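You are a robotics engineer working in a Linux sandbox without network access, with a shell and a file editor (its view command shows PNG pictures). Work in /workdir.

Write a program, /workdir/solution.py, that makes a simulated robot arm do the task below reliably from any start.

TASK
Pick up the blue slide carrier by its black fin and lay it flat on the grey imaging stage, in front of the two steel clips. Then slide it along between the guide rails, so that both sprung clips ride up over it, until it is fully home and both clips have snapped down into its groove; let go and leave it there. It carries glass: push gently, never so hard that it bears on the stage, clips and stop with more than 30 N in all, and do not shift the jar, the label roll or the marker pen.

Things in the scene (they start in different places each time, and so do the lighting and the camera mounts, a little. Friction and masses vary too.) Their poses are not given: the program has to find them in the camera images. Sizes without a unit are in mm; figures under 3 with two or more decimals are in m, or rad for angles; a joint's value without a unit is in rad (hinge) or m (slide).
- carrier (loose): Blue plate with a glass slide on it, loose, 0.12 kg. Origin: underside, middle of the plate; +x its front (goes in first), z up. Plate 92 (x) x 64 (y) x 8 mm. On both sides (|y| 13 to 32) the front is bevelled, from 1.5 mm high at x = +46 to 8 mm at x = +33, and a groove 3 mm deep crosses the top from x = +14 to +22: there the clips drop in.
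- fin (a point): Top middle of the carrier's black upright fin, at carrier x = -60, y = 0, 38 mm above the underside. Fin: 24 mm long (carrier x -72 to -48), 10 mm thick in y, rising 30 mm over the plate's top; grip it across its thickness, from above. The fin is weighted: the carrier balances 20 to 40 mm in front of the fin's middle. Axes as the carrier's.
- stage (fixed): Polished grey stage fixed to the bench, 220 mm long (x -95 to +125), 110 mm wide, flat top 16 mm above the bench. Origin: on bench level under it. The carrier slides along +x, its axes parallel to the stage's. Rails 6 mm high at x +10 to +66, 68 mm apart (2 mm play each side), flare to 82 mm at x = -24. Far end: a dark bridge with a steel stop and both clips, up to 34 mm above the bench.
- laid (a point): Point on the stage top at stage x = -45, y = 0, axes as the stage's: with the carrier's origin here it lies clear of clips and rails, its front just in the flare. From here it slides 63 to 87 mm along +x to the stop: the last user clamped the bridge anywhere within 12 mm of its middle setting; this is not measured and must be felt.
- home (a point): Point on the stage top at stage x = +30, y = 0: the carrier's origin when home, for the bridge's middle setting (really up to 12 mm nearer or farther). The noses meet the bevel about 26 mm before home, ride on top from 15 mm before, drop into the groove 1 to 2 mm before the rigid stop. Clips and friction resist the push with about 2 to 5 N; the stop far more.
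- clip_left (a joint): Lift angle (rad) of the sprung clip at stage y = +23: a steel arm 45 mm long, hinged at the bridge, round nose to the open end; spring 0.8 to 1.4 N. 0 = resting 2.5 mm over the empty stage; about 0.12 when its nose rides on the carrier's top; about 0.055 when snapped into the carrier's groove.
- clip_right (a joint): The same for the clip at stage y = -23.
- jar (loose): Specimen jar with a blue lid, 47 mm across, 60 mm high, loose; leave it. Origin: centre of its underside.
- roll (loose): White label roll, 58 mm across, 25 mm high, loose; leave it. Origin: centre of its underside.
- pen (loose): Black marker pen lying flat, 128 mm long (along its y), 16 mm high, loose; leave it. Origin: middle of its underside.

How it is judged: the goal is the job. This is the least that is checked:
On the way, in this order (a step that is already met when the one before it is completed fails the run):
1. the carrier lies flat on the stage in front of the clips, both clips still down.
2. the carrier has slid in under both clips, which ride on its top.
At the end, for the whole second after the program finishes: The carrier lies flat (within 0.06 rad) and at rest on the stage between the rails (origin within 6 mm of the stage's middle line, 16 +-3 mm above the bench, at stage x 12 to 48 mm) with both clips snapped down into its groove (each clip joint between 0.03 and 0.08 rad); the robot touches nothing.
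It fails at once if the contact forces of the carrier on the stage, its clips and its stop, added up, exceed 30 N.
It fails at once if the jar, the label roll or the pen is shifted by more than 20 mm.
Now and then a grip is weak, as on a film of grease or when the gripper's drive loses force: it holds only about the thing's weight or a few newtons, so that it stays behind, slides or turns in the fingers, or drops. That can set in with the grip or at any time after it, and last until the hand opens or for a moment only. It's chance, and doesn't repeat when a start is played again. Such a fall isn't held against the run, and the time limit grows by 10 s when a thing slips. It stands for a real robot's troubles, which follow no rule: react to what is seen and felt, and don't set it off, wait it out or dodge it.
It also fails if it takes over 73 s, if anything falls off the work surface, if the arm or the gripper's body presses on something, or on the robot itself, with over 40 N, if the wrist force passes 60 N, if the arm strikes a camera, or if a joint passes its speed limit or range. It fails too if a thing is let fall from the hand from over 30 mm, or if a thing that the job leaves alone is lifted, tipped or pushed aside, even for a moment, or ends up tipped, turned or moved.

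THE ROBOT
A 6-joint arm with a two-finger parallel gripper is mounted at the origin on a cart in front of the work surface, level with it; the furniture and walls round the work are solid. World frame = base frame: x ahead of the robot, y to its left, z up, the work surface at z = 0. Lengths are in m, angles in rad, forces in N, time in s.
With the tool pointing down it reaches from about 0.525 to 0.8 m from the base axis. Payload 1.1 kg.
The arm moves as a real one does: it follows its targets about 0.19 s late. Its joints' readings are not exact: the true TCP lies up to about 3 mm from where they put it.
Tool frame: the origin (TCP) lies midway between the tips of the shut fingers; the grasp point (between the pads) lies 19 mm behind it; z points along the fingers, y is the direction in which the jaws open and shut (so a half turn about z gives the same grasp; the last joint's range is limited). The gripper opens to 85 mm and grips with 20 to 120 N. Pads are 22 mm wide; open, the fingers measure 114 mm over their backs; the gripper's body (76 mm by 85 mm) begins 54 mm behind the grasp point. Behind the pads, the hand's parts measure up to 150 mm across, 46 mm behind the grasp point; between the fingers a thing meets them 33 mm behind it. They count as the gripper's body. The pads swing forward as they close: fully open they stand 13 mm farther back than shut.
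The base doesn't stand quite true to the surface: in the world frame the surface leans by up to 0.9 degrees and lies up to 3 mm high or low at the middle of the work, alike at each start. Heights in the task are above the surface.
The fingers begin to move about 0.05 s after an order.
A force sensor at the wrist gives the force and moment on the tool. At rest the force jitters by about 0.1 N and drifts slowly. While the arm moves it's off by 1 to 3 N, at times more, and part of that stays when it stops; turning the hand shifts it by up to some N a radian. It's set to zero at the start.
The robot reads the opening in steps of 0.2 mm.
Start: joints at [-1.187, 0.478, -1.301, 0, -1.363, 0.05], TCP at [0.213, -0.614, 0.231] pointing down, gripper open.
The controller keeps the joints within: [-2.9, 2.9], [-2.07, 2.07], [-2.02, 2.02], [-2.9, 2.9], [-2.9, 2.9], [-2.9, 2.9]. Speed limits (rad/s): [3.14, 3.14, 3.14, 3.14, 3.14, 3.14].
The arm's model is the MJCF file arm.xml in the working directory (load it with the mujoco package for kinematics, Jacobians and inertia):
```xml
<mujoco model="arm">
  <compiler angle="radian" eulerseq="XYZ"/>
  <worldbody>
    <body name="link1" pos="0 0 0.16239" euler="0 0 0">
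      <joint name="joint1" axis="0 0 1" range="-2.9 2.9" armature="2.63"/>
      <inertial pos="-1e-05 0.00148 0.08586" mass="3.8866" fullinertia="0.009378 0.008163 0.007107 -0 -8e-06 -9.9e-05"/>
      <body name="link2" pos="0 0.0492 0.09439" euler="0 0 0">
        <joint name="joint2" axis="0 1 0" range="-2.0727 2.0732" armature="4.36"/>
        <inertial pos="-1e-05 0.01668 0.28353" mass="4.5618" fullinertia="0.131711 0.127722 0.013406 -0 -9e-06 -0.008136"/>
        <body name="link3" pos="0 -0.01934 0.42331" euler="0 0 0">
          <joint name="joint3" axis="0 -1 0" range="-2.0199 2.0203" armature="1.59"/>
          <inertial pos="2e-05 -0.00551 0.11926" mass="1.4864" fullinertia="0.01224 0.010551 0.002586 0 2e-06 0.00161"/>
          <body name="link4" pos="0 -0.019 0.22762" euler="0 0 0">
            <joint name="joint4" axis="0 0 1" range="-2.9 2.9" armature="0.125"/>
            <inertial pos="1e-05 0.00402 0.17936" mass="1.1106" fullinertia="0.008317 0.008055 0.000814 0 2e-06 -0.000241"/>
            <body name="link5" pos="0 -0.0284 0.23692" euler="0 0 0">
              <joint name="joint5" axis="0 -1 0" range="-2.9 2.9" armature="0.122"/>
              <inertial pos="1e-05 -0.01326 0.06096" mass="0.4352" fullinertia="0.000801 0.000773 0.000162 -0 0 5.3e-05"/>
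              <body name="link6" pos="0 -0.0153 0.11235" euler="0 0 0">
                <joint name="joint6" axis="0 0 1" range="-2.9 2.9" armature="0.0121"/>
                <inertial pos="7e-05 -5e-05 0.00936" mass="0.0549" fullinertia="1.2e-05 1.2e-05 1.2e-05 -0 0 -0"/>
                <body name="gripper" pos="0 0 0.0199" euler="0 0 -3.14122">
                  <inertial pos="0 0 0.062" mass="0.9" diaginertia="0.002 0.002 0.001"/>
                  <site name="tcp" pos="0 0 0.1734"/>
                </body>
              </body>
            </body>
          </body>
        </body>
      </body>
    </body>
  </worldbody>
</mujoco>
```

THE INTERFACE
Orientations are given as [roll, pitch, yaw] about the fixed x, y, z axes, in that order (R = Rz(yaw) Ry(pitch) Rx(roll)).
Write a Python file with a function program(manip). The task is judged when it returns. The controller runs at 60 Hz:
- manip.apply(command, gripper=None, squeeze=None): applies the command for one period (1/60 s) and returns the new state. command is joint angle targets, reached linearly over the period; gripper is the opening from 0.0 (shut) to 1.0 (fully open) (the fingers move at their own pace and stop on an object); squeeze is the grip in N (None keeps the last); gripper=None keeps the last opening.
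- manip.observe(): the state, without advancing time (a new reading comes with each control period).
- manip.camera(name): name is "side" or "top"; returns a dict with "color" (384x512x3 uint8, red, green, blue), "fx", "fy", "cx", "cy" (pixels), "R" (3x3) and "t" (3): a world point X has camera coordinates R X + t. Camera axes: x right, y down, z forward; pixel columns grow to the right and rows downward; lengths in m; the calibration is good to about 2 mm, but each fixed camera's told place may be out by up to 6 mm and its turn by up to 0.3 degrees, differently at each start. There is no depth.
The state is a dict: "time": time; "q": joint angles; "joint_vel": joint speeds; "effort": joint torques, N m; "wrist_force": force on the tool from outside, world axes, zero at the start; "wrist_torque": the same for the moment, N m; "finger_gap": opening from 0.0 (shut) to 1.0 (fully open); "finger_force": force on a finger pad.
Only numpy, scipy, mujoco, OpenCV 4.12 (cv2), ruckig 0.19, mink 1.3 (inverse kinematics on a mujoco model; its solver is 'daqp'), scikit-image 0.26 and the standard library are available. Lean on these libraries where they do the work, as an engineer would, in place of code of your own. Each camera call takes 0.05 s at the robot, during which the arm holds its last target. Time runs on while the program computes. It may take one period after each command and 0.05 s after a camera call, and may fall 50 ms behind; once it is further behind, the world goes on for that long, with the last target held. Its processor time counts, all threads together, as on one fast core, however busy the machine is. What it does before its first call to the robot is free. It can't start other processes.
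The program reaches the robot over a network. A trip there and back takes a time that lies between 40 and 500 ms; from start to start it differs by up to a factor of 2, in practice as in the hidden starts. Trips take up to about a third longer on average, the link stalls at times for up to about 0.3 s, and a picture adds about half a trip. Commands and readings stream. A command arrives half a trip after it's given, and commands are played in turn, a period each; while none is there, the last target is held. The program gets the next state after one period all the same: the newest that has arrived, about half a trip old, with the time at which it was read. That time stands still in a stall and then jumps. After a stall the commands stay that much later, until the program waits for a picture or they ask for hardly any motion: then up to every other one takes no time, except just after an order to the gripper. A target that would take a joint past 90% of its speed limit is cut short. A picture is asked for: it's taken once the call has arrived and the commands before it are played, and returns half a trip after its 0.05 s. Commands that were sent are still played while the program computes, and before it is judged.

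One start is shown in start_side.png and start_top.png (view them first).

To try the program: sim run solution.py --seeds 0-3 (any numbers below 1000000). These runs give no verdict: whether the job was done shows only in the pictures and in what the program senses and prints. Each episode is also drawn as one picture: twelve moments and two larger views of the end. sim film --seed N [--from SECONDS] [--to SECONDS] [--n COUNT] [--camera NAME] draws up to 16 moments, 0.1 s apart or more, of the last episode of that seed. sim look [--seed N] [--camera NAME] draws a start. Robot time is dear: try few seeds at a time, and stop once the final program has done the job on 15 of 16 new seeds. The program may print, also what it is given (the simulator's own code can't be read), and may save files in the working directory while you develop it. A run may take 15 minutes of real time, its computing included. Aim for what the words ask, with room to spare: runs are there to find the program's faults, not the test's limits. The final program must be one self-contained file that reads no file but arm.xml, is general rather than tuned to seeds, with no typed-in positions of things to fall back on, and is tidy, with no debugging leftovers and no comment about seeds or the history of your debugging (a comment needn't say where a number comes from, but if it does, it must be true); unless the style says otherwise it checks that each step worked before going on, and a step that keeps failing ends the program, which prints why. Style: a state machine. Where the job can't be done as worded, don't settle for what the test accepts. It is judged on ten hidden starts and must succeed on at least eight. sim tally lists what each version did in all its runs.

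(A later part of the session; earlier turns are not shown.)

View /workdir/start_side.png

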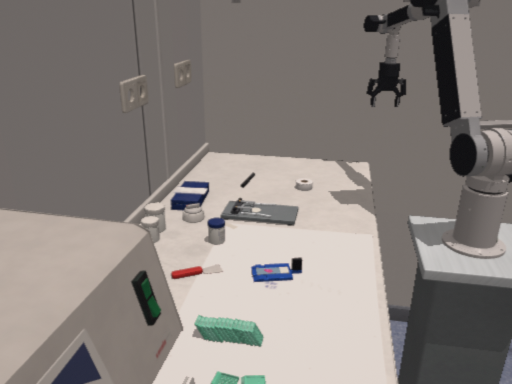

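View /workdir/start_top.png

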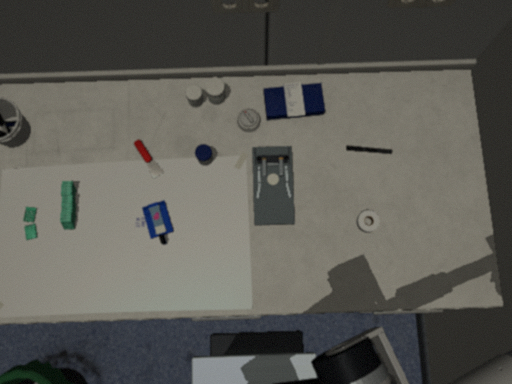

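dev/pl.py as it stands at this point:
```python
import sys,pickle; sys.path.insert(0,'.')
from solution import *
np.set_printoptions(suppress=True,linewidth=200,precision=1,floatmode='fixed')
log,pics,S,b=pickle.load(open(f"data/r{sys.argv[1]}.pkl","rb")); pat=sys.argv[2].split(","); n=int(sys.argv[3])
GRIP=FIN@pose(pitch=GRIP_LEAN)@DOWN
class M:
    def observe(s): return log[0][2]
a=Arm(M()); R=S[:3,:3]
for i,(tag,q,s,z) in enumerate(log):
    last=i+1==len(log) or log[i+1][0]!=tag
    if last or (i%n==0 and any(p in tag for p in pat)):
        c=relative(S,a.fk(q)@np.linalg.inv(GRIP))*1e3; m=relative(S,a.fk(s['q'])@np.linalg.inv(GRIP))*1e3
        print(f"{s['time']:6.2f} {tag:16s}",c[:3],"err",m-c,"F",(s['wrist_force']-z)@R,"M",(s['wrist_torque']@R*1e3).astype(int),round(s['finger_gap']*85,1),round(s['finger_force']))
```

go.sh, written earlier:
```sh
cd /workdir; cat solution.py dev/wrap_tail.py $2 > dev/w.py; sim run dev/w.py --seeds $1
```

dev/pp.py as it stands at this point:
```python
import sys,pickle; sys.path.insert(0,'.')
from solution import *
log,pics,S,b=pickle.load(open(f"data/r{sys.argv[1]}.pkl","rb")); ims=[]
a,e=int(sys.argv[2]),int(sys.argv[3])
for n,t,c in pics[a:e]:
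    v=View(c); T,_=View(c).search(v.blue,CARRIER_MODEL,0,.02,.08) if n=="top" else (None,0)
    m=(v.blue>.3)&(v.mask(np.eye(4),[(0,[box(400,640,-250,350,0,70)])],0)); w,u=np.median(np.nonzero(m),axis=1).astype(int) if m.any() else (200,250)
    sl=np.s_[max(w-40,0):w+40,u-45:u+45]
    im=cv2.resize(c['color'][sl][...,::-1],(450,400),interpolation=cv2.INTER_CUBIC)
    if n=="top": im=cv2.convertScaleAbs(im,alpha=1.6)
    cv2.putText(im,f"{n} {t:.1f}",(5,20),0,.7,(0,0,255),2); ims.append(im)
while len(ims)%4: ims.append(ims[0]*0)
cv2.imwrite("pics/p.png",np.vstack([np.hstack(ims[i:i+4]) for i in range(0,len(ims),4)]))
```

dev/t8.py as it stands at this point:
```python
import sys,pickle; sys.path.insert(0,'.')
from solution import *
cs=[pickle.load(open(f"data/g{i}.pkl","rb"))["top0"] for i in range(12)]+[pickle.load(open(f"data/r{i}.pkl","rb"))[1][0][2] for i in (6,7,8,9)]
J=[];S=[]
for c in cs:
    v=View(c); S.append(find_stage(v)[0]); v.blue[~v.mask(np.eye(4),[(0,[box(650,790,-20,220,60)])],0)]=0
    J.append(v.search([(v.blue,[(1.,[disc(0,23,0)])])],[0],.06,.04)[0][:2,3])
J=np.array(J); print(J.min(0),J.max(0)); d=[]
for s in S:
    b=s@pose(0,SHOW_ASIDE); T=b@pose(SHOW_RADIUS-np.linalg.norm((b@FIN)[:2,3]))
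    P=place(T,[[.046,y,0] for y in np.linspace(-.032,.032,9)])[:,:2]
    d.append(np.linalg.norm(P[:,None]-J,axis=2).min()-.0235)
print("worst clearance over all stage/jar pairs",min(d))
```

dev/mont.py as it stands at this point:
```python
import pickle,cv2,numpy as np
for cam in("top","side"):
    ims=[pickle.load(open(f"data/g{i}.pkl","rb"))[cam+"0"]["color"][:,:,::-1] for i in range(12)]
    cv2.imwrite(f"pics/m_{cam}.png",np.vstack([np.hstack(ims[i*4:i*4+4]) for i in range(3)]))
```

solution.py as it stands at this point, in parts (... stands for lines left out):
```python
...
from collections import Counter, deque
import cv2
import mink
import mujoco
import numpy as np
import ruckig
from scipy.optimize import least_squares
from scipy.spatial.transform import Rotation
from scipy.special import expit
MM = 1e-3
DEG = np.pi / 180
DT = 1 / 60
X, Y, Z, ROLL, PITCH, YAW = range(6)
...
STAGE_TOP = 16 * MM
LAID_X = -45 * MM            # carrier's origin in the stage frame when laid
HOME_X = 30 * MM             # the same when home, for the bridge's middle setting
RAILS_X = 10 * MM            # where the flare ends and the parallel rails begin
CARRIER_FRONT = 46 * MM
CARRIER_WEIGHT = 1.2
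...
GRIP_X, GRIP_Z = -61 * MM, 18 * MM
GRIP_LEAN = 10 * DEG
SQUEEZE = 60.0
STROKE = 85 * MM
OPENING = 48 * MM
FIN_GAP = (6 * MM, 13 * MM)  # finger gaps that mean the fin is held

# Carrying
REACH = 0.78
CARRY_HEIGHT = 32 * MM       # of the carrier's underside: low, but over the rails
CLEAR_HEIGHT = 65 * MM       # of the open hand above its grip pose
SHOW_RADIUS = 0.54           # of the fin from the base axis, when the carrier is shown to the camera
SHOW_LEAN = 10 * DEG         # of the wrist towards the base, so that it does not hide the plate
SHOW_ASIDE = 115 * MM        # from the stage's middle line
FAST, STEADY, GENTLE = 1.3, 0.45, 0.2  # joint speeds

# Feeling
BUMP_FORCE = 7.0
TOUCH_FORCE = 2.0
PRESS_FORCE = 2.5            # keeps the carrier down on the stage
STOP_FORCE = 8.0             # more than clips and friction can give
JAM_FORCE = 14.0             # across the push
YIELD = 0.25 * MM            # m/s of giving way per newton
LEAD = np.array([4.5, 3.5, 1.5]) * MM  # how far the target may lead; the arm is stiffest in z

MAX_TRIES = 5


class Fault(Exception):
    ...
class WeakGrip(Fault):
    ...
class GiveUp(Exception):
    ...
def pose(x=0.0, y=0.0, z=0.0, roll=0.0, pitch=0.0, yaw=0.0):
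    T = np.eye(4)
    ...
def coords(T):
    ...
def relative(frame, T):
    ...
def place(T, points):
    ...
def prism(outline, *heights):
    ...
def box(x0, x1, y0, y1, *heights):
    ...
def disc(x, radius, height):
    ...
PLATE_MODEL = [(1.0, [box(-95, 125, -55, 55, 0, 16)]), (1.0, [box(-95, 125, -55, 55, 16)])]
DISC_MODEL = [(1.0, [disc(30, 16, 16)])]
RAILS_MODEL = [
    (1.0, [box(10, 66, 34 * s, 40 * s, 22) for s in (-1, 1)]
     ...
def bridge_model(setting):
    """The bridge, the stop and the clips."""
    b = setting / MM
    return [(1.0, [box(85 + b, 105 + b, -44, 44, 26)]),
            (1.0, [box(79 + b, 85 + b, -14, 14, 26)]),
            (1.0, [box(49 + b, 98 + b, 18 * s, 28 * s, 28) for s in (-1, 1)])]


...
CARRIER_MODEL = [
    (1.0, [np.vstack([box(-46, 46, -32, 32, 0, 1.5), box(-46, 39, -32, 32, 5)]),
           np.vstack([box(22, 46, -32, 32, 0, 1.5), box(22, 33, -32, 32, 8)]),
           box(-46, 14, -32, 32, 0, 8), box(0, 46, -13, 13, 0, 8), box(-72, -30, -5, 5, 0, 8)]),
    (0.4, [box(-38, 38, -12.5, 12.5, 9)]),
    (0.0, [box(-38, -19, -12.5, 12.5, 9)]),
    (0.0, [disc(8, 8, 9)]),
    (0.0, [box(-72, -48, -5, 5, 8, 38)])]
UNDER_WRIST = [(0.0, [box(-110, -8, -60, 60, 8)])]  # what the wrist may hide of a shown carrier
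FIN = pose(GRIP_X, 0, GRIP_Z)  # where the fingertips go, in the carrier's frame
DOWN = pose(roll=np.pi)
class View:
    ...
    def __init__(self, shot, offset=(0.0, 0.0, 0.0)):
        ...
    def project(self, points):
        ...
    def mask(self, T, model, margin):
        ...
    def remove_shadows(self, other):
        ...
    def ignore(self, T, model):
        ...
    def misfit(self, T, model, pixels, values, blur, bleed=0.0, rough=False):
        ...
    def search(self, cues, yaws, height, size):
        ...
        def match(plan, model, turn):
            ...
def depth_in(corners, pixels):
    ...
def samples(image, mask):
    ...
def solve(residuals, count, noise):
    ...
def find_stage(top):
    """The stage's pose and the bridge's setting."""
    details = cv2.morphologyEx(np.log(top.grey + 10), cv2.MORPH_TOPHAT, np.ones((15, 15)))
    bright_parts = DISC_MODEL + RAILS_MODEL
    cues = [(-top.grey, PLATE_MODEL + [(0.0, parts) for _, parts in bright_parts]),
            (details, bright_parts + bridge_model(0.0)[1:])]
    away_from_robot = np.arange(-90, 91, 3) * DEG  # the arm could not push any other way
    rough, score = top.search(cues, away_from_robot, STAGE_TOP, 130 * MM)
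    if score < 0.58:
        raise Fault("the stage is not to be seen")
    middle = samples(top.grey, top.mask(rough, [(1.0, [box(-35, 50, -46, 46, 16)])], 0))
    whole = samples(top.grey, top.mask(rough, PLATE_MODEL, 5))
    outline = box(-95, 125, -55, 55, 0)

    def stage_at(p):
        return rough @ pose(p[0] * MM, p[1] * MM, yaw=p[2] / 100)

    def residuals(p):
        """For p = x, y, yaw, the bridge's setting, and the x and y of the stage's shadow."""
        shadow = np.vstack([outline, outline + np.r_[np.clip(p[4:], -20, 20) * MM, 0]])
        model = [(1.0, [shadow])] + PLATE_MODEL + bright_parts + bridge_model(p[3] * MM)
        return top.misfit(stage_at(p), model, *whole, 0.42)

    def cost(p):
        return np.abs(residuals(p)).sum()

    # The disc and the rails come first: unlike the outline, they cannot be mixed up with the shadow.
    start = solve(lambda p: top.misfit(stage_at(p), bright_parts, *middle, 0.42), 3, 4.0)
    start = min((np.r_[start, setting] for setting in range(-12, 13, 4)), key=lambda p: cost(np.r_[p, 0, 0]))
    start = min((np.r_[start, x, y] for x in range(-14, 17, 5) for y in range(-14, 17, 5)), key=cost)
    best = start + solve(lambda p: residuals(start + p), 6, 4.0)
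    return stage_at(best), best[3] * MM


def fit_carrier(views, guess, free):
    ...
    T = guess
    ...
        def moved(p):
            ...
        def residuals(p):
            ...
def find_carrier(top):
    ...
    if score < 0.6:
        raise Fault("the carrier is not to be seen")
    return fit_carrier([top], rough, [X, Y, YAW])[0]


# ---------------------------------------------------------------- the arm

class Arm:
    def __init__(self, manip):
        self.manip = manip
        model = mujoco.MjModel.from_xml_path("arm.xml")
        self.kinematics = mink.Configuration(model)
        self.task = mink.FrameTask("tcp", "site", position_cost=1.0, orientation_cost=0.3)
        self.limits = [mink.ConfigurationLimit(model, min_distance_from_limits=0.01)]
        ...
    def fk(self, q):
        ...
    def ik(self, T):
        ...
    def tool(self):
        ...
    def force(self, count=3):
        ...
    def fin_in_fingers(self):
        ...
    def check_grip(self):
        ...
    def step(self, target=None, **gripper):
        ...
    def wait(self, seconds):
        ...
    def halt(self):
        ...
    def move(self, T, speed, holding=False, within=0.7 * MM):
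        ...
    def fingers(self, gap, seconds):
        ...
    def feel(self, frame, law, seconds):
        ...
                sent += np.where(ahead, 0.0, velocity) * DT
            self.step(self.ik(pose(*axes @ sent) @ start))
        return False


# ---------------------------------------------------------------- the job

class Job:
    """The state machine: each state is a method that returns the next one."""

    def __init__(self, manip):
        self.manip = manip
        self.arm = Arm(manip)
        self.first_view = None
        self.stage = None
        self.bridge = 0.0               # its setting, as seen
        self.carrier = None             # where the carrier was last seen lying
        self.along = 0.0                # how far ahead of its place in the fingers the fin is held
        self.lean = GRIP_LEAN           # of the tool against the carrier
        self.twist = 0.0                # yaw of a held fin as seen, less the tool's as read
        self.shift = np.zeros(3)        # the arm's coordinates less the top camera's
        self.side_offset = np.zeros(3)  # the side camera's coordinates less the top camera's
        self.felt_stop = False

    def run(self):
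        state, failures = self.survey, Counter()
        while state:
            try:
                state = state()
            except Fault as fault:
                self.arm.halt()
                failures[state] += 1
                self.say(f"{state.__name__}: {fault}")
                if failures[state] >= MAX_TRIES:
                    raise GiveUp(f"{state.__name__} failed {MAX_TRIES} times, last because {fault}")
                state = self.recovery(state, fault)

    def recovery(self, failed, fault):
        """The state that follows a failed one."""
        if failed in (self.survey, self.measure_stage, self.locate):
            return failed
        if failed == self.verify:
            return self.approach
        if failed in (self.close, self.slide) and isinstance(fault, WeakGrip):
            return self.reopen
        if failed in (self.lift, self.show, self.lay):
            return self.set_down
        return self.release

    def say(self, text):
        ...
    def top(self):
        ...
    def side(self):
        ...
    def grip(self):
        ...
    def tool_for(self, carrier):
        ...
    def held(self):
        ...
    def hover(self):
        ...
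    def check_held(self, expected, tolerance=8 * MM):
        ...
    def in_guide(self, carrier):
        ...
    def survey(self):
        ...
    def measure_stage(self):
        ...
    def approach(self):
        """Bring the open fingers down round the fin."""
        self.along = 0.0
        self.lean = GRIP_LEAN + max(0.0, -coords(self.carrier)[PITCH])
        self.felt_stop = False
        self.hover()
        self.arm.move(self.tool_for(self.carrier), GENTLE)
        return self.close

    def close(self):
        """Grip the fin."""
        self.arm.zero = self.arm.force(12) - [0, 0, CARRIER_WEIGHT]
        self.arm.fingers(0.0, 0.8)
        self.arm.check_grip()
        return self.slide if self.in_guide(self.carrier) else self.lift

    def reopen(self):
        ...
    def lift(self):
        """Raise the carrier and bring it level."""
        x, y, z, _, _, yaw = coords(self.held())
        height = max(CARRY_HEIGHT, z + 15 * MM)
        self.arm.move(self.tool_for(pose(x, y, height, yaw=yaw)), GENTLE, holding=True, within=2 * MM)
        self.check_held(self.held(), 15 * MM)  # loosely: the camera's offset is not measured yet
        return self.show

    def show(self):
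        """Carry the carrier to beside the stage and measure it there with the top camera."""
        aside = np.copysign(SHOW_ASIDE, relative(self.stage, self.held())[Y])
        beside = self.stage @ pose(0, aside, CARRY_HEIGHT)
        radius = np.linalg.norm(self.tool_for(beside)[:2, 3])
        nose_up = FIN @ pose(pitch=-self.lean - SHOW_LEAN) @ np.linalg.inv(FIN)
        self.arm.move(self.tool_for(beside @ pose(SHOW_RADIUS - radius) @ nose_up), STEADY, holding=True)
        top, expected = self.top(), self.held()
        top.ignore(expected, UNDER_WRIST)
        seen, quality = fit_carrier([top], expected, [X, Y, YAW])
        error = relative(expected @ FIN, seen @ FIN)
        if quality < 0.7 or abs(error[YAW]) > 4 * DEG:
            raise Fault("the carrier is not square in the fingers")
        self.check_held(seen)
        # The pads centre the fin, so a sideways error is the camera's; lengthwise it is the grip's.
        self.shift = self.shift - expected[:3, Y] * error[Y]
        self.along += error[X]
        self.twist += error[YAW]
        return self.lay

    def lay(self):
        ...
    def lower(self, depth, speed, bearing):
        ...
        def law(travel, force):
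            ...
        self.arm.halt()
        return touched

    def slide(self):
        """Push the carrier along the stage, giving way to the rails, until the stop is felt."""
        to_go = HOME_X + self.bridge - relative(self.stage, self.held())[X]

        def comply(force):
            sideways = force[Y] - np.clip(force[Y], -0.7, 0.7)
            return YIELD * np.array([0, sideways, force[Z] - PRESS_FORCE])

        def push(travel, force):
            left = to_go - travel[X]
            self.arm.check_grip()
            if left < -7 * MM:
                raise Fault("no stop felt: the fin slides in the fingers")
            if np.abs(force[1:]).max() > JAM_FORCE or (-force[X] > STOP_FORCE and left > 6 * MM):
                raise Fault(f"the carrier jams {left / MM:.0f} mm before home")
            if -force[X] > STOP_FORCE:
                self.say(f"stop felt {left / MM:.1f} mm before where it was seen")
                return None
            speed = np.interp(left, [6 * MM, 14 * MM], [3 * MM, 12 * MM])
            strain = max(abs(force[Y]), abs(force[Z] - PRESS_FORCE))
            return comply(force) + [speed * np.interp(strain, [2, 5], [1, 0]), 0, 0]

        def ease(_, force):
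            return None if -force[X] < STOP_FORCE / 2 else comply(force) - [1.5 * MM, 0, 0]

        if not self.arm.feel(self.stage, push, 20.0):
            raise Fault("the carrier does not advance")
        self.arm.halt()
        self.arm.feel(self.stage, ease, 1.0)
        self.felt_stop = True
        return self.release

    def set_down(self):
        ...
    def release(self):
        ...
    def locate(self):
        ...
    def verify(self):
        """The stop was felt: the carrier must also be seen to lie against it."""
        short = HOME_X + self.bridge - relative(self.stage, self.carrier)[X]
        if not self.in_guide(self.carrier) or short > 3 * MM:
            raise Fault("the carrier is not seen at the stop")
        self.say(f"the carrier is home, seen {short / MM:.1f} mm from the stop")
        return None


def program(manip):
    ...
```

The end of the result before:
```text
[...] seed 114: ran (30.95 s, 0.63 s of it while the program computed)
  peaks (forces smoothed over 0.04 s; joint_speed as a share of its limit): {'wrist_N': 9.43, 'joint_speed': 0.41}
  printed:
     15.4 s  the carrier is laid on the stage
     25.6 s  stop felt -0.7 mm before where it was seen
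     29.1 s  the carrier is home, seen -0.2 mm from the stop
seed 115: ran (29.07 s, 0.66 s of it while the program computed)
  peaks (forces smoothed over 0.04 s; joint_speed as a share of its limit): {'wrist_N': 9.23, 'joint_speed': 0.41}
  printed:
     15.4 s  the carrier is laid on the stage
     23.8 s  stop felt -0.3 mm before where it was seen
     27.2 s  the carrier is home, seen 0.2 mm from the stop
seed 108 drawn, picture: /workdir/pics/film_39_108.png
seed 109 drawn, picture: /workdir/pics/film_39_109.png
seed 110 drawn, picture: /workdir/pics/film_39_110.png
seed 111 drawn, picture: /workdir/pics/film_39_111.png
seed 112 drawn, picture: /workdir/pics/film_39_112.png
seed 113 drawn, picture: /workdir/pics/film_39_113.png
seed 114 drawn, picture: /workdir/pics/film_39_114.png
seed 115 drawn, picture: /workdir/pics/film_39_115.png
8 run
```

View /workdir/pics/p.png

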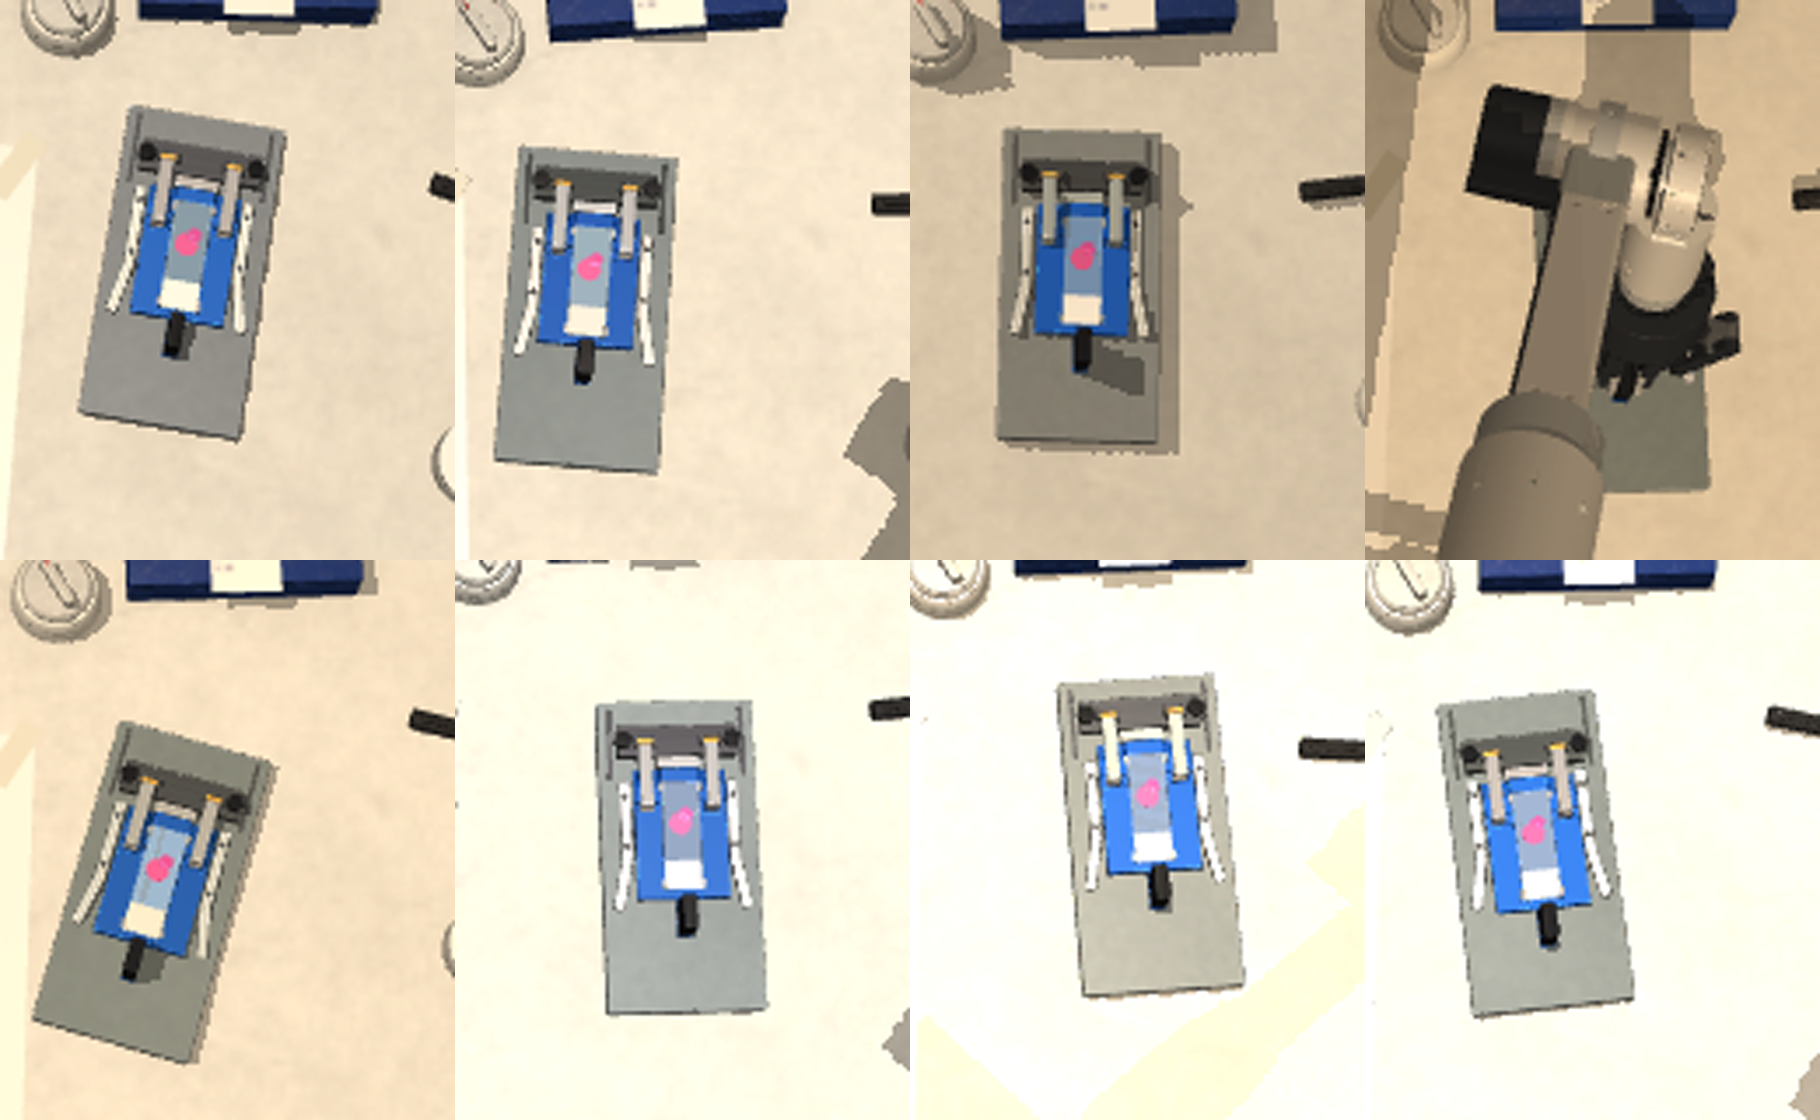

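```bash
cd /workdir; cat > dev/injS.py <<'E'
def inject(tag,job,k):
    if tag.startswith("locate") or tag.startswith("approach") and job.felt_stop is False and len(_seen)>0: raise GiveUp("enough")
    if tag.startswith("release"): _seen.append(1)
    return k
_seen=[]
E
bash dev/go.sh 111 dev/injS.py; python3 dev/pl.py 10 slide 12 | awk '$1>20'; cat > dev/t9.py <<'E'
import sys,pickle; sys.path.insert(0,'.')
from solution import *
np.set_printoptions(suppress=True,precision=1)
log,pics,S,b=pickle.load(open("data/r10.pkl","rb")); T=[c for n,t,c in pics if n=="top"]
a,c,d=View(T[0]),View(T[1]),View(T[1]); d.remove_shadows(a); e=View(T[-1])
for v in(a,c,d):
    s,bb=find_stage(v); print(coords(s)*1e3,bb*1e3)
u,w=a.project(S[:3,3]).astype(int)
cv2.imwrite("pics/p.png",np.hstack([cv2.resize((v.grey[w-65:w+55,u-35:u+35]*1.6).clip(0,255),None,fx=6,fy=6,interpolation=cv2.INTER_CUBIC) for v in(a,c,d,e)]))
E
python3 dev/t9.py; sed -i 's/J=np.array(J); /J=np.array(J); print(J.round(3)); /; s/box(650,790,-20,220,60)/box(620,790,40,190,60)/; s/v.blue\[~\(.*\)\]=0/v.blue[~\1]=0; v.blue+=np.random.randn(384,512).astype("f4")*.05/' dev/t8.py; python3 dev/t8.py
```

View /workdir/pics/p.png

```text
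seed 111: ran (30.2 s, 0.62 s of it while the program computed)
  peaks (forces smoothed over 0.04 s; joint_speed as a share of its limit): {'wrist_N': 8.9, 'joint_speed': 0.41}
  printed:
     15.6 s  the carrier is laid on the stage
     24.7 s  stop felt 4.8 mm before where it was seen
     28.9 s  verify: the carrier is not seen at the stop
    stopped enough
    log 10
seed 111 drawn, picture: /workdir/pics/film_40_111.png
1 run
 20.10 slide:feel       [ 6.9  4.5 16.6] err [-2.7  0.2 -0.1  0.7 -0.1 -0.5] F [-0.6  0.0  1.0] M [-41 -78 -13] 8.5 59
 20.31 slide:feel       [ 9.3  4.5 16.6] err [-2.6  0.1  0.0  0.3 -0.0 -0.2] F [-0.9 -0.3  1.0] M [-30 -66   6] 8.5 59
 20.51 slide:feel       [11.7  4.5 16.5] err [-2.6 -0.0  0.1 -0.0  0.0  0.0] F [-0.3 -0.3  1.6] M [-19 -38  -8] 8.5 59
 20.71 slide:feel       [14.1  4.5 16.5] err [-2.6 -0.1  0.1 -0.4  0.1  0.4] F [-0.7 -0.3  2.3] M [  5 -12   1] 8.5 59
 20.91 slide:feel       [16.5  4.5 16.5] err [-3.6 -0.5 -0.0 -1.5  2.5  1.4] F [-3.5 -0.2  4.5] M [ 77 466   1] 8.5 59
 21.10 slide:feel       [18.8  4.5 16.6] err [-3.3 -0.6 -0.0 -1.6  1.5  1.2] F [-3.5 -0.2  4.1] M [ 14 554   3] 8.5 59
 21.31 slide:feel       [21.2  4.5 16.7] err [-3.0 -0.5 -0.1 -1.4  1.1  1.0] F [-4.0 -0.3  4.5] M [-32 625   1] 8.5 59
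 21.51 slide:feel       [23.6  4.5 16.8] err [-2.9 -0.3 -0.1 -0.8  0.7  0.6] F [-4.1 -0.1  4.2] M [-50 646  -7] 8.5 59
 21.70 slide:feel       [26.0  4.5 16.8] err [-2.0  0.2 -0.0  0.6 -1.8 -0.7] F [-1.7 -0.2  2.8] M [-118  288   -8] 8.5 59
 21.91 slide:feel       [28.4  4.5 16.9] err [-2.3  0.4 -0.1  1.0 -0.9 -0.8] F [-1.5 -0.6  2.9] M [-95 270 -17] 8.5 59
 22.10 slide:feel       [30.8  4.5 16.9] err [-2.6  0.4 -0.1  1.1 -0.5 -0.8] F [-1.7 -0.5  2.4] M [-76 251   0] 8.5 59
 22.31 slide:feel       [33.1  4.5 16.9] err [-2.5  0.3 -0.1  0.8 -0.3 -0.6] F [-2.3 -0.0  2.5] M [-35 238   4] 8.5 59
 22.51 slide:feel       [34.9  4.5 16.8] err [-2.0  0.2 -0.1  0.5 -0.1 -0.4] F [-1.7  0.0  2.4] M [-29 220   4] 8.5 59
 22.70 slide:feel       [36.2  4.5 16.8] err [-1.1  0.2  0.1  0.6 -1.3 -0.6] F [-0.1  0.4  1.6] M [-77 -45 -20] 8.5 59
 22.91 slide:feel       [37.0  4.5 16.8] err [-0.0  0.4  0.2  1.1 -2.2 -0.7] F [ 1.6 -0.1  1.0] M [ -70 -349   30] 8.5 59
 23.11 slide:feel       [37.6  4.5 16.7] err [-0.6  0.4  0.1  0.9 -0.2 -0.3] F [0.6 0.6 2.1] M [  10 -172   35] 8.5 59
 23.31 slide:feel       [38.2  4.5 16.7] err [-0.8  0.1  0.1  0.3  0.3 -0.1] F [-0.0  0.5  2.8] M [ 68 -49  46] 8.5 59
 23.51 slide:feel       [38.8  4.5 16.7] err [-1.2  0.0  0.0  0.0  1.3  0.1] F [-1.6  0.9  4.5] M [118 234  20] 8.5 59
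 23.70 slide:feel       [39.4  4.5 16.8] err [-1.3 -0.3 -0.1 -0.8  1.7  0.6] F [-3.1  0.9  5.0] M [153 450  16] 8.5 59
 23.90 slide:feel       [39.8  4.5 17.0] err [-1.7 -0.4 -0.3 -1.1  3.2  1.1] F [-5.8  1.1  6.3] M [227 928  26] 8.5 59
 24.11 slide:feel       [40.0  4.5 17.2] err [-2.0 -0.5 -0.6 -1.2  4.2  1.4] F [-6.4  1.0  6.0] M [ 223 1025   41] 8.5 59
 24.31 slide:feel       [40.4  4.5 17.3] err [-2.3 -0.5 -0.8 -1.3  4.9  1.5] F [-6.7  1.0  5.4] M [ 191 1050   53] 8.5 59
 24.51 slide:feel       [40.8  4.6 17.5] err [-2.8 -0.6 -1.0 -1.5  5.7  1.7] F [-7.3  1.1  4.9] M [ 176 1113   65] 8.5 59
 24.69 slide:feel       [41.3  4.6 17.6] err [-3.3 -0.7 -1.1 -1.7  6.7  2.0] F [-8.1  0.9  4.8] M [ 192 1211   71] 8.5 59
 24.71 slide:halt       [38.0  3.9 16.4] err [-0.0 -0.0 -0.0 -0.0  0.1  0.0] F [-8.1  0.9  4.9] M [ 200 1216   87] 8.5 59
 24.90 slide:wait       [38.0  3.9 16.4] err [-0.0 -0.0 -0.0 -0.1  0.7  0.2] F [-6.3  0.6  4.6] M [151 868  81] 8.5 59
 24.98 slide:wait       [38.0  3.9 16.4] err [-0.0 -0.0 -0.0 -0.1  0.8  0.2] F [-5.6  0.6  4.0] M [157 725  91] 8.5 59
 25.11 slide:feel       [37.8  3.9 16.5] err [ 0.2 -0.0 -0.1 -0.1  0.8  0.2] F [-5.2  0.6  3.8] M [145 628  76] 8.5 59
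 25.30 slide:feel       [37.5  3.9 16.5] err [ 0.5 -0.0 -0.1 -0.1  0.8  0.3] F [-4.6  0.7  4.0] M [148 512  73] 8.5 59
 25.37 slide:feel       [37.4  3.9 16.6] err [ 0.5 -0.0 -0.2 -0.2  0.8  0.3] F [-4.0  0.5  4.7] M [147 405  80] 8.5 59
 26.07 release:fingers  [37.4  3.9 16.6] err [ 0.2  0.1  0.0 -0.1 -0.6  0.0] F [-0.1 -0.0  1.3] M [  -7 -127    5] 41.8 0
 26.44 release:wait     [37.4  3.9 16.6] err [ 0.0 -0.0  0.0 -0.0 -0.1 -0.0] F [-0.2 -0.1  1.3] M [  -4 -133    2] 48.0 0
 28.05 release:move     [-147.4 -254.3  122.9] err [ 14.7  11.3  -1.7 -13.6  13.1  66.4] F [-1.1 -2.0  1.2] M [-81  79   3] 48.0 0
 28.58 halt:halt        [-132.7 -243.0  121.1] err [-13.9 -10.7   1.6  13.7 -12.8 -64.9] F [ 0.4 -0.1  1.4] M [ 0  4 -7] 48.0 0
 28.85 halt:wait        [-132.7 -243.0  121.1] err [ -2.6  -1.2   0.1   9.9  -3.7 -21.5] F [1.3 0.5 1.7] M [ 58 -67  -4] 48.0 0
[ 561.1 -156.2    0.     0.     0.    76.9] 10.758223085923241
[ 560.6 -156.6    0.     0.     0.    72.2] 11.2131553494895
[ 560.6 -156.6    0.     0.     0.    72.5] 11.172288646763706
[[0.708 0.114]
 [0.656 0.118]
 [0.696 0.106]
 [0.664 0.098]
 [0.708 0.106]
 [0.68  0.118]
 [0.664 0.09 ]
 [0.684 0.102]
 [0.684 0.094]
 [0.688 0.106]
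 [0.708 0.118]
 [0.68  0.098]
 [0.68  0.102]
 [0.7   0.102]
 [0.688 0.106]
 [0.684 0.098]]
[0.656 0.09 ] [0.708 0.118]
worst clearance over all stage/jar pairs 0.000280756603312126
[ WARN:0@0.997] global loadsave.cpp:1063 imwrite_ Unsupported depth image for selected encoder is fallbacked to CV_8U.
```

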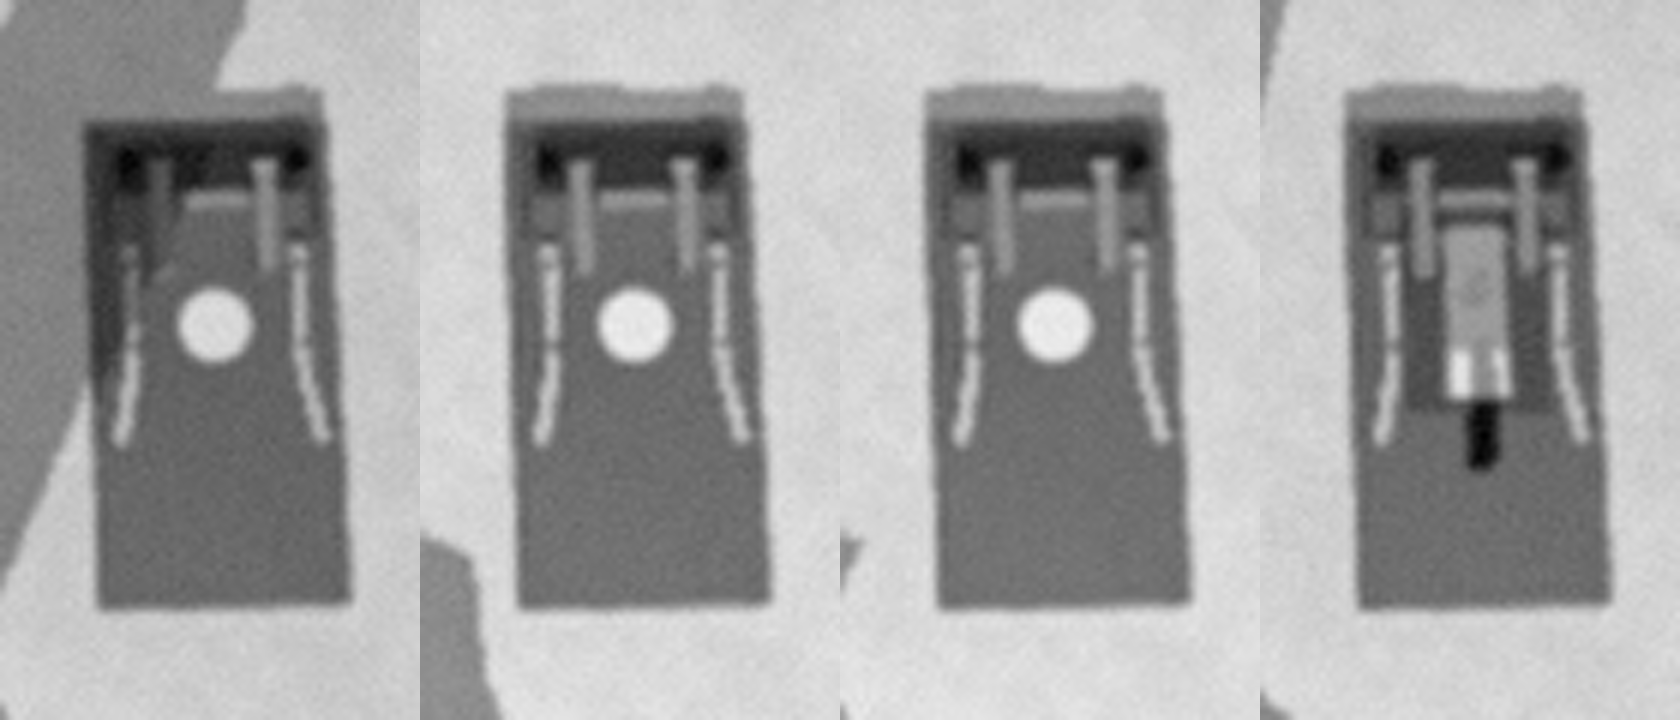

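```bash
cd /workdir; cp solution.py dev/s1.py; cat > dev/t10.py <<'E'
import sys,pickle; sys.path.insert(0,'.')
import solution as so
from solution import *
np.set_printoptions(suppress=True,precision=1,linewidth=200)
for i in (1,2,3,4,5,7,8,9,10):
    log,pics,S,b=pickle.load(open(f"data/r{i}.pkl","rb")); T=[c for n,t,c in pics if n=="top"]
    v=View(T[0]); 
    if i==10: v=View(T[1])
    S,b=find_stage(v); e=View(T[-1]); e.ignore(S,bridge_model(b))
    C,_=fit_carrier([e],S@pose(HOME_X+b,0,STAGE_TOP),[X,Y,YAW]); true=relative(S,C)[X]-HOME_X
    out=[b-true]
    for yw,x0,x1,drop in((30,40,95,0),(30,40,90,0),(12,70,95,0),(30,40,95,1)):
        bb=b
        for it in range(2):
            d=samples(v.grey,v.mask(S,[(1,[box(x0+bb*1e3,x1+bb*1e3,-yw,yw,26)])],0))
            bb=bb+MM*solve(lambda p:v.misfit(S,DISC_MODEL+bridge_model(bb+p[0]*MM)[drop:],*d,.42),1,4.)[0]
        out.append(bb-true)
    class M:
        def observe(s): return log[0][2]
    a=Arm(M()); tr=np.array([[relative(S,a.fk(s['q']))[0],(s['wrist_force']-z)@S[:3,0]] for t,q,s,z in log if t=="slide:feel"])
    k=np.argmax(tr[:,1]<-6.3); f=np.convolve(tr[:,1],np.ones(3)/3,'same')[:k]; back=tr[k,0]-tr[:k,0]
    print(i,round(true*1e3,1),np.array(out)*1e3,"snap",round(f[back<.004].max()-np.median(f[(back>.005)&(back<.011)]),1), round(back[back<.004][f[back<.004].argmax()]*1e3,1))
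E
python3 dev/t10.py
```

```text
1 7.2 [ 0.2 -1.2 -1.1 -1.2 -1.8] snap 3.7 1.4
2 -4.8 [-0.4 -0.8 -0.8 -1.1 -1.3] snap 4.5 1.4
3 2.9 [-1.  -2.2 -2.  -2.   7.4] snap 4.8 1.2
4 -10.4 [ 0.2 -0.8 -0.8 -0.9 -1.4] snap 5.3 1.3
5 1.8 [ 0.5 -1.1 -1.2 -1.2 -1.7] snap 4.0 1.3
7 3.2 [ 0.1 -1.3 -1.1 -1.3 -1.2] snap 4.4 1.2
8 -1.5 [ 0.  -0.8 -0.7 -0.9 -1.4] snap 4.1 1.3
9 3.5 [-0.2 -1.  -1.  -1.1 -1.6] snap 5.3 1.3
10 4.8 [6.4 6.4 6.4 6.  8.4] snap 3.8 1.5
```

```bash
cd /workdir; python3 - <<'E'
s=open('solution.py').read()
def rep(a,b):
    global s
    assert a in s,a
    s=s.replace(a,b)
rep("(1.0, [box(85 + b","(-1.0, [box(85 + b")
rep('''    start = min((np.r_[start, setting] for setting in range(-12, 13, 4)), key=lambda p: cost(np.r_[p, 0, 0]))
    start = min((np.r_[start, x, y] for''','''    far_end = samples(top.grey, top.mask(stage_at(start), [(1.0, [box(52, 105, -30, 30, 26)])], 0))
    setting = min(range(-13, 14), key=lambda b: np.square(
        top.misfit(stage_at(start), bridge_model(b * MM), *far_end, 0.42, rough=True)).sum())
    start = min((np.r_[start, setting, x, y] for''')
# jar clearance: show near the base, wrist leaning aside
rep('''SHOW_RADIUS = 0.54           # of the fin from the base axis, when the carrier is shown to the camera
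SHOW_LEAN = 10 * DEG         # of the wrist towards the base, so that it does not hide the plate
SHOW_ASIDE = 115 * MM        # from the stage's middle line
''','''SHOW_ASIDE = 115 * MM        # from the stage's middle line, when the carrier is shown to the camera
SHOW_ROLL = -12 * DEG        # leans the wrist to the left, so that it does not hide the plate
NEAR_RADIUS = 0.485          # of the wrist from the base axis: about as near as the elbow allows
WRIST = (0.0, 0.0, -0.306)   # in the tool's frame
''')
a=s.index('        """Carry the carrier to beside'); b=s.index("        top, expected = self.top(), self.held()")
s=s[:a]+'''        """Carry the carrier to beside the stage and measure it there with the top camera."""
        aside = np.copysign(SHOW_ASIDE, relative(self.stage, self.held())[Y])
        tilt = FIN @ pose(roll=SHOW_ROLL) @ pose(pitch=-self.lean) @ np.linalg.inv(FIN)
        shown = self.tool_for(self.stage @ pose(LAID_X, aside, CARRY_HEIGHT) @ tilt)
        self.arm.move(drawn_in(shown), STEADY, holding=True)
'''+s[b:]
rep('''        self.check_held(seen)
''','''        seen[Z, 3] = expected[Z, 3]  # the top camera cannot tell the height
        self.check_held(seen)
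''')
rep("self.shift - expected[:3, Y] * error[Y]","self.shift - expected[:3, Y] * [1, 1, 0] * error[Y]")
rep('''        """Raise the carrier and bring it level."""''','''        """Raise the carrier, level it, and draw it back from the things on the bench."""''')
rep('''        self.arm.move(self.tool_for(pose(x, y, height, yaw=yaw)), GENTLE, holding=True, within=2 * MM)
        self.check_held(self.held(), 15 * MM)  # loosely: the camera's offset is not measured yet
''','''        raised = self.tool_for(pose(x, y, height, yaw=yaw))
        self.arm.move(raised, GENTLE, holding=True, within=2 * MM)
        self.check_held(self.held(), 15 * MM)  # loosely: the camera's offset is not measured yet
        if np.hypot(*place(raised, WRIST)[:2]) > NEAR_RADIUS + 50 * MM:
            self.arm.move(drawn_in(raised, 50 * MM), STEADY, holding=True, within=10 * MM)
''')
rep('''class Arm:''','''def drawn_in(tool, margin=0.0):
    """The tool's pose, shifted so that the wrist is `margin` beyond its nearest to the base."""
    wrist = place(tool, WRIST)[:2]
    return pose(*wrist * ((NEAR_RADIUS + margin) / np.hypot(*wrist) - 1)) @ tool


class Arm:''')
# snap and stop
rep("JAM_FORCE =","SNAP_FORCE = 1.8             # least fall in resistance as the clips drop into the groove\nJAM_FORCE =")
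rep('''        self.felt_stop = False

''','''        self.felt_stop = False
        self.felt_snap = False

''')
rep('''        def comply(force):''','''        trace = []

        def comply(force):''')
rep('''            self.arm.check_grip()
            if left < -7 * MM:''','''            trace.append((travel[X], -force[X]))
            self.arm.check_grip()
            if left < -8 * MM:''')
rep("and left > 6 * MM):","and left > 10 * MM):")
rep('''                self.say(f"stop felt {left / MM:.1f} mm before where it was seen")
''','')
rep('''        self.felt_stop = True
''','''        self.felt_stop = True
        self.felt_snap |= snapped(*np.transpose(trace))
        self.say("the stop is felt, " + ("after the clips' snap" if self.felt_snap else "but no snap"))
''')
rep('''class Job:''','''def snapped(travel, resistance):
    """Whether the resistance dipped just before the end of a push."""
    from_end = travel.max() - travel
    on_top = resistance[(from_end > 5 * MM) & (from_end < 11 * MM)]
    return on_top.size > 0 and np.median(on_top) - resistance[from_end < 4 * MM].min() > SNAP_FORCE


class Job:''')
rep('''        """The stop was felt: the carrier must also be seen to lie against it."""''','''        """The stop was felt: the carrier must also be seen there, closely if no snap was felt."""''')
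rep("or short > 3 * MM:","or short > (8 if self.felt_snap else 2.5) * MM:")
a=s.index("        state, failures = self.survey"); b=s.index("    def recovery")
s=s[:a]+'''        state, failures, reason = self.survey, Counter(), None
        while state:
            letting_go = state in (self.set_down, self.release) and failures[state] < MAX_TRIES
            if reason and not letting_go:
                raise GiveUp(reason)
            try:
                state = state()
            except Fault as fault:
                self.arm.halt()
                failures[state] += 1
                self.say(f"{state.__name__}: {fault}")
                if failures[state] >= MAX_TRIES:
                    reason = f"{state.__name__} failed {MAX_TRIES} times, last because {fault}"
                state = self.recovery(state, fault)

'''+s[b:]
open('solution.py','w').write(s)
E
cat > dev/t10.py <<'E'
import sys,pickle; sys.path.insert(0,'.')
from solution import *
np.set_printoptions(suppress=True,precision=1,linewidth=200)
for i in (1,2,3,4,5,7,8,9,10):
    log,pics,S,b=pickle.load(open(f"data/r{i}.pkl","rb")); T=[c for n,t,c in pics if n=="top"]; o=[]
    for c in T[:2 if i==10 else 1]:
        S,b=find_stage(View(c)); e=View(T[-1]); e.ignore(S,bridge_model(b))
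        C,_=fit_carrier([e],S@pose(HOME_X+b,0,STAGE_TOP),[X,Y,YAW]); o.append(b-relative(S,C)[X]+HOME_X)
    print(i,np.array(o)*1e3)
print([round(find_stage(View(pickle.load(open(f"data/g{i}.pkl","rb"))["top0"]))[1]*1e3,1) for i in range(12)])
# swept clearance to the jar, over the ranges seen
class M:
    def observe(s): return log[0][2]
j=Job(M()); a=j.arm; rng=np.random.default_rng(0); D=[]; Zs=[]; Q=[]
P=np.array([[x,y,0] for x in(.046,.02,-.046) for y in np.linspace(-.032,.032,5)])
for k in range(400):
    S=pose(rng.uniform(.545,.6),rng.uniform(-.16,-.05),yaw=rng.uniform(-.27,.27)); C=pose(rng.uniform(.49,.57),rng.uniform(.19,.31),yaw=rng.uniform(-.55,.55))
    j.shift=np.r_[rng.uniform(-.008,.008,2),0]; a.target=np.array(log[0][2]['q'])
    r=j.tool_for(pose(z=CARRY_HEIGHT)@C); W=[j.tool_for(C),r]
    if np.hypot(*place(r,WRIST)[:2])>NEAR_RADIUS+.05: W.append(drawn_in(r,.05))
    tilt=FIN@pose(roll=SHOW_ROLL)@pose(pitch=-j.lean)@np.linalg.inv(FIN)
    W+=[drawn_in(j.tool_for(S@pose(LAID_X,SHOW_ASIDE,CARRY_HEIGHT)@tilt)),j.tool_for(S@pose(LAID_X,0,CARRY_HEIGHT))]
    q=[]
    for w in W: a.target=a.ik(w); q.append(a.target)
    Q.append(np.abs(q).max(0))
    path=[place(pose(*-j.shift)@a.fk(q0+(q1-q0)*u)@np.linalg.inv(j.grip()),P) for q0,q1 in zip(q[1:],q[2:]) for u in np.linspace(0,1,10)]
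    pts=np.vstack(path); near=np.clip(pts[:,:2],[.65,.085],[.72,.125]); D.append(np.linalg.norm(pts[:,:2]-near,axis=1).min()-.0235); Zs.append(pts[:,2].min())
    sh=place(np.linalg.inv(S),path[-10]); Zs[-1]=(Zs[-1],sh[:,1].min()-.055)
print("jar",np.percentile(D,[0,5,50])*1e3,"min z, gap to stage when shown",np.min(Zs,0)*1e3,np.max(Q,0)*100)
E
python3 dev/t10.py
```

```text
1 [0.1]
2 [-0.4]
3 [-1.]
4 [0.2]
5 [0.5]
7 [0.]
8 [0.1]
9 [-0.4]
10 [4.5 0.6]
[np.float64(7.2), np.float64(-5.2), np.float64(2.4), np.float64(-10.2), np.float64(-11.3), np.float64(1.9), np.float64(10.9), np.float64(-4.8), np.float64(8.3), np.float64(4.2), np.float64(0.2), np.float64(-8.3)]
jar [19.9 26.5 42.2] min z, gap to stage when shown [27.3 -0.8] [ 64.1  67.1 199.5  28.9 117.2 103. ]
```

```bash
cd /workdir; python3 - <<'E'
s=open('solution.py').read()
def rep(a,b):
    global s
    assert a in s,a
    s=s.replace(a,b)
a=s.index("def drawn_in"); b=s.index("class Arm:")
s=s[:a]+'''def slack(tool):
    """How much nearer to the base the wrist could be."""
    return np.hypot(*place(tool, WRIST)[:2]) - NEAR_RADIUS


'''+s[b:]
rep('''        if np.hypot(*place(raised, WRIST)[:2]) > NEAR_RADIUS + 50 * MM:
            self.arm.move(drawn_in(raised, 50 * MM), STEADY, holding=True, within=10 * MM)
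''','''        back = slack(raised) - 50 * MM
        if back > 0:
            inwards = -raised[:2, 3] / np.linalg.norm(raised[:2, 3])
            self.arm.move(pose(*back * inwards) @ raised, STEADY, holding=True, within=10 * MM)
''')
rep("self.arm.move(drawn_in(shown), STEADY","self.arm.move(pose(*-slack(shown) * self.stage[:3, X]) @ shown, STEADY")
open('solution.py','w').write(s)
t=open('dev/t10.py').read()
t=t.replace("if np.hypot(*place(r,WRIST)[:2])>NEAR_RADIUS+.05: W.append(drawn_in(r,.05))","if slack(r)>.05: W.append(pose(*-(slack(r)-.05)*r[:2,3]/np.linalg.norm(r[:2,3]))@r)")
t=t.replace("W+=[drawn_in(j.tool_for(S@pose(LAID_X,SHOW_ASIDE,CARRY_HEIGHT)@tilt)),","sh=j.tool_for(S@pose(LAID_X,SHOW_ASIDE,CARRY_HEIGHT)@tilt); W+=[pose(*-slack(sh)*S[:3,X])@sh,").replace("(1,2,3,4,5,7,8,9,10)","(1,)")
open('dev/t10.py','w').write(t)
E
python3 dev/t10.py | tail -1
cat > dev/injP.py <<'E'
_fit=fit_carrier
def fit_carrier(views,guess,free):
    T,q=_fit(views,guess,free); print("   fit",len(views),free,(relative(guess,T)*1e3).round(1),round(q,2)); return T,q
_say=Job.say
def _s(self,t):
    _say(self,t)
    if "home" in t: print("   final",(relative(self.stage,self.carrier)*1e3).round(1))
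Job.say=_s
E
bash dev/go.sh 111 dev/injP.py;  bash dev/go.sh 1 dev/injP.py; python3 dev/pp.py 11 4 8; mv pics/p.png pics/p1.png; python3 dev/pp.py 12 4 8; python3 -c "
import cv2,numpy as np
cv2.imwrite('pics/p.png',np.vstack([cv2.imread('pics/p1.png'),cv2.imread('pics/p.png')]))"
```

View /workdir/pics/p.png

```text
jar [21.  27.2 42.1] min z, gap to stage when shown [27.3 25.6] [ 63.7  67.1 200.1  28.9 117.2 103. ]
seed 111: ran (32.04 s, 0.72 s of it while the program computed)
  peaks (forces smoothed over 0.04 s; joint_speed as a share of its limit): {'wrist_N': 9.16, 'joint_speed': 0.41}
  printed:
       fit 1 [0, 1, 5] [  2.   -0.    0.    0.    0.  -48.6] 0.96
       fit 1 [0, 1] [ 2.   0.8  0.   0.   0.  -0. ] 0.94
       fit 1 [0, 2, 4] [-0.8  0.   2.3  0.  10.7 -0. ] 0.94
       fit 1 [0, 1, 5] [-1.1 -4.5 -0.   0.   0.  17.5] 0.81
       fit 1 [0, 2, 4] [ 1.5  0.   0.4  0.  -7.9 -0. ] 0.94
       fit 1 [0, 2, 4] [ 1.4  0.  -0.4  0.  13.8  0. ] 0.94
       fit 1 [0, 2, 4] [ 1.6  0.   0.2  0.  -2.2 -0. ] 0.91
     16.4 s  the carrier is laid on the stage
     27.5 s  the stop is felt, after the clips' snap
       fit 1 [0, 1, 5] [  2.3  -2.    0.    0.    0.  -37.5] 0.95
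       fit 2 [0, 1, 2, 3, 4, 5] [ -3.3   1.9   9.3 -14.   -5.   -1.5] 0.95
       fit 1 [0, 1, 5] [ 0.1 -0.1  0.   0.   0.  -0.6] 0.96
     30.1 s  the carrier is home, seen 0.7 mm from the stop
       final [34.5 -0.1 16.   0.   0.  -7.1]
    log 11
seed 111 drawn, picture: /workdir/pics/film_41_111.png
1 run
seed 1: ran (31.17 s, 0.68 s of it while the program computed)
  peaks (forces smoothed over 0.04 s; joint_speed as a share of its limit): {'wrist_N': 9.42, 'joint_speed': 0.41}
  printed:
       fit 1 [0, 1, 5] [-1.2 -0.2  0.   0.   0.  46.4] 0.96
       fit 1 [0, 1] [ 2.8 -6.7  0.   0.   0.   0. ] 0.95
       fit 1 [0, 2, 4] [ 1.9  0.  -6.1  0.   9.7 -0. ] 0.95
       fit 1 [0, 1, 5] [3.6 9.3 0.  0.  0.  4.9] 0.87
       fit 1 [0, 2, 4] [ 0.  -0.   0.6 -0.   9.  -0. ] 0.94
       fit 1 [0, 2, 4] [ 0.1  0.  -1.6 -0.  16.4  0. ] 0.94
       fit 1 [0, 2, 4] [ 0.3  0.  -0.8 -0.  -6.7 -0. ] 0.92
     16.2 s  the carrier is laid on the stage
     26.6 s  the stop is felt, after the clips' snap
       fit 1 [0, 1, 5] [ 2.  -0.1  0.   0.   0.  14.2] 0.94
       fit 2 [0, 1, 2, 3, 4, 5] [ -3.1   1.1   7.3 -16.5  -1.7   1.2] 0.95
       fit 1 [0, 1, 5] [-0.1  0.1  0.   0.   0.  -2.4] 0.95
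     29.3 s  the carrier is home, seen -0.5 mm from the stop
       final [25.2 -0.9 16.   0.   0.   4.1]
    log 12
seed 1 drawn, picture: /workdir/pics/film_42_1.png
1 run
Traceback (most recent call last):
  File "/workdir/dev/pp.py", line 6, in <module>
    v=View(c); T,_=View(c).search(v.blue,CARRIER_MODEL,0,.02,.08) if n=="top" else (None,0)
                   ~~~~~~~~~~~~~~^^^^^^^^^^^^^^^^^^^^^^^^^^^^^^^^
TypeError: View.search() takes 5 positional arguments but 6 were given
Traceback (most recent call last):
  File "/workdir/dev/pp.py", line 6, in <module>
    v=View(c); T,_=View(c).search(v.blue,CARRIER_MODEL,0,.02,.08) if n=="top" else (None,0)
                   ~~~~~~~~~~~~~~^^^^^^^^^^^^^^^^^^^^^^^^^^^^^^^^
TypeError: View.search() takes 5 positional arguments but 6 were given
[ WARN:0@0.016] global loadsave.cpp:275 findDecoder imread_('pics/p.png'): can't open/read file: check file path/integrity
Traceback (most recent call last):
  File "<string>", line 3, in <module>
    cv2.imwrite('pics/p.png',np.vstack([cv2.imread('pics/p1.png'),cv2.imread('pics/p.png')]))
                             ~~~~~~~~~^^^^^^^^^^^^^^^^^^^^^^^^^^^^^^^^^^^^^^^^^^^^^^^^^^^^^^
ValueError: all the input arrays must have same number of dimensions, but the array at index 0 has 3 dimension(s) and the array at index 1 has 2 dimension(s)
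```

```text
The path /workdir/pics/p.png does not exist. Please provide a valid path.
```

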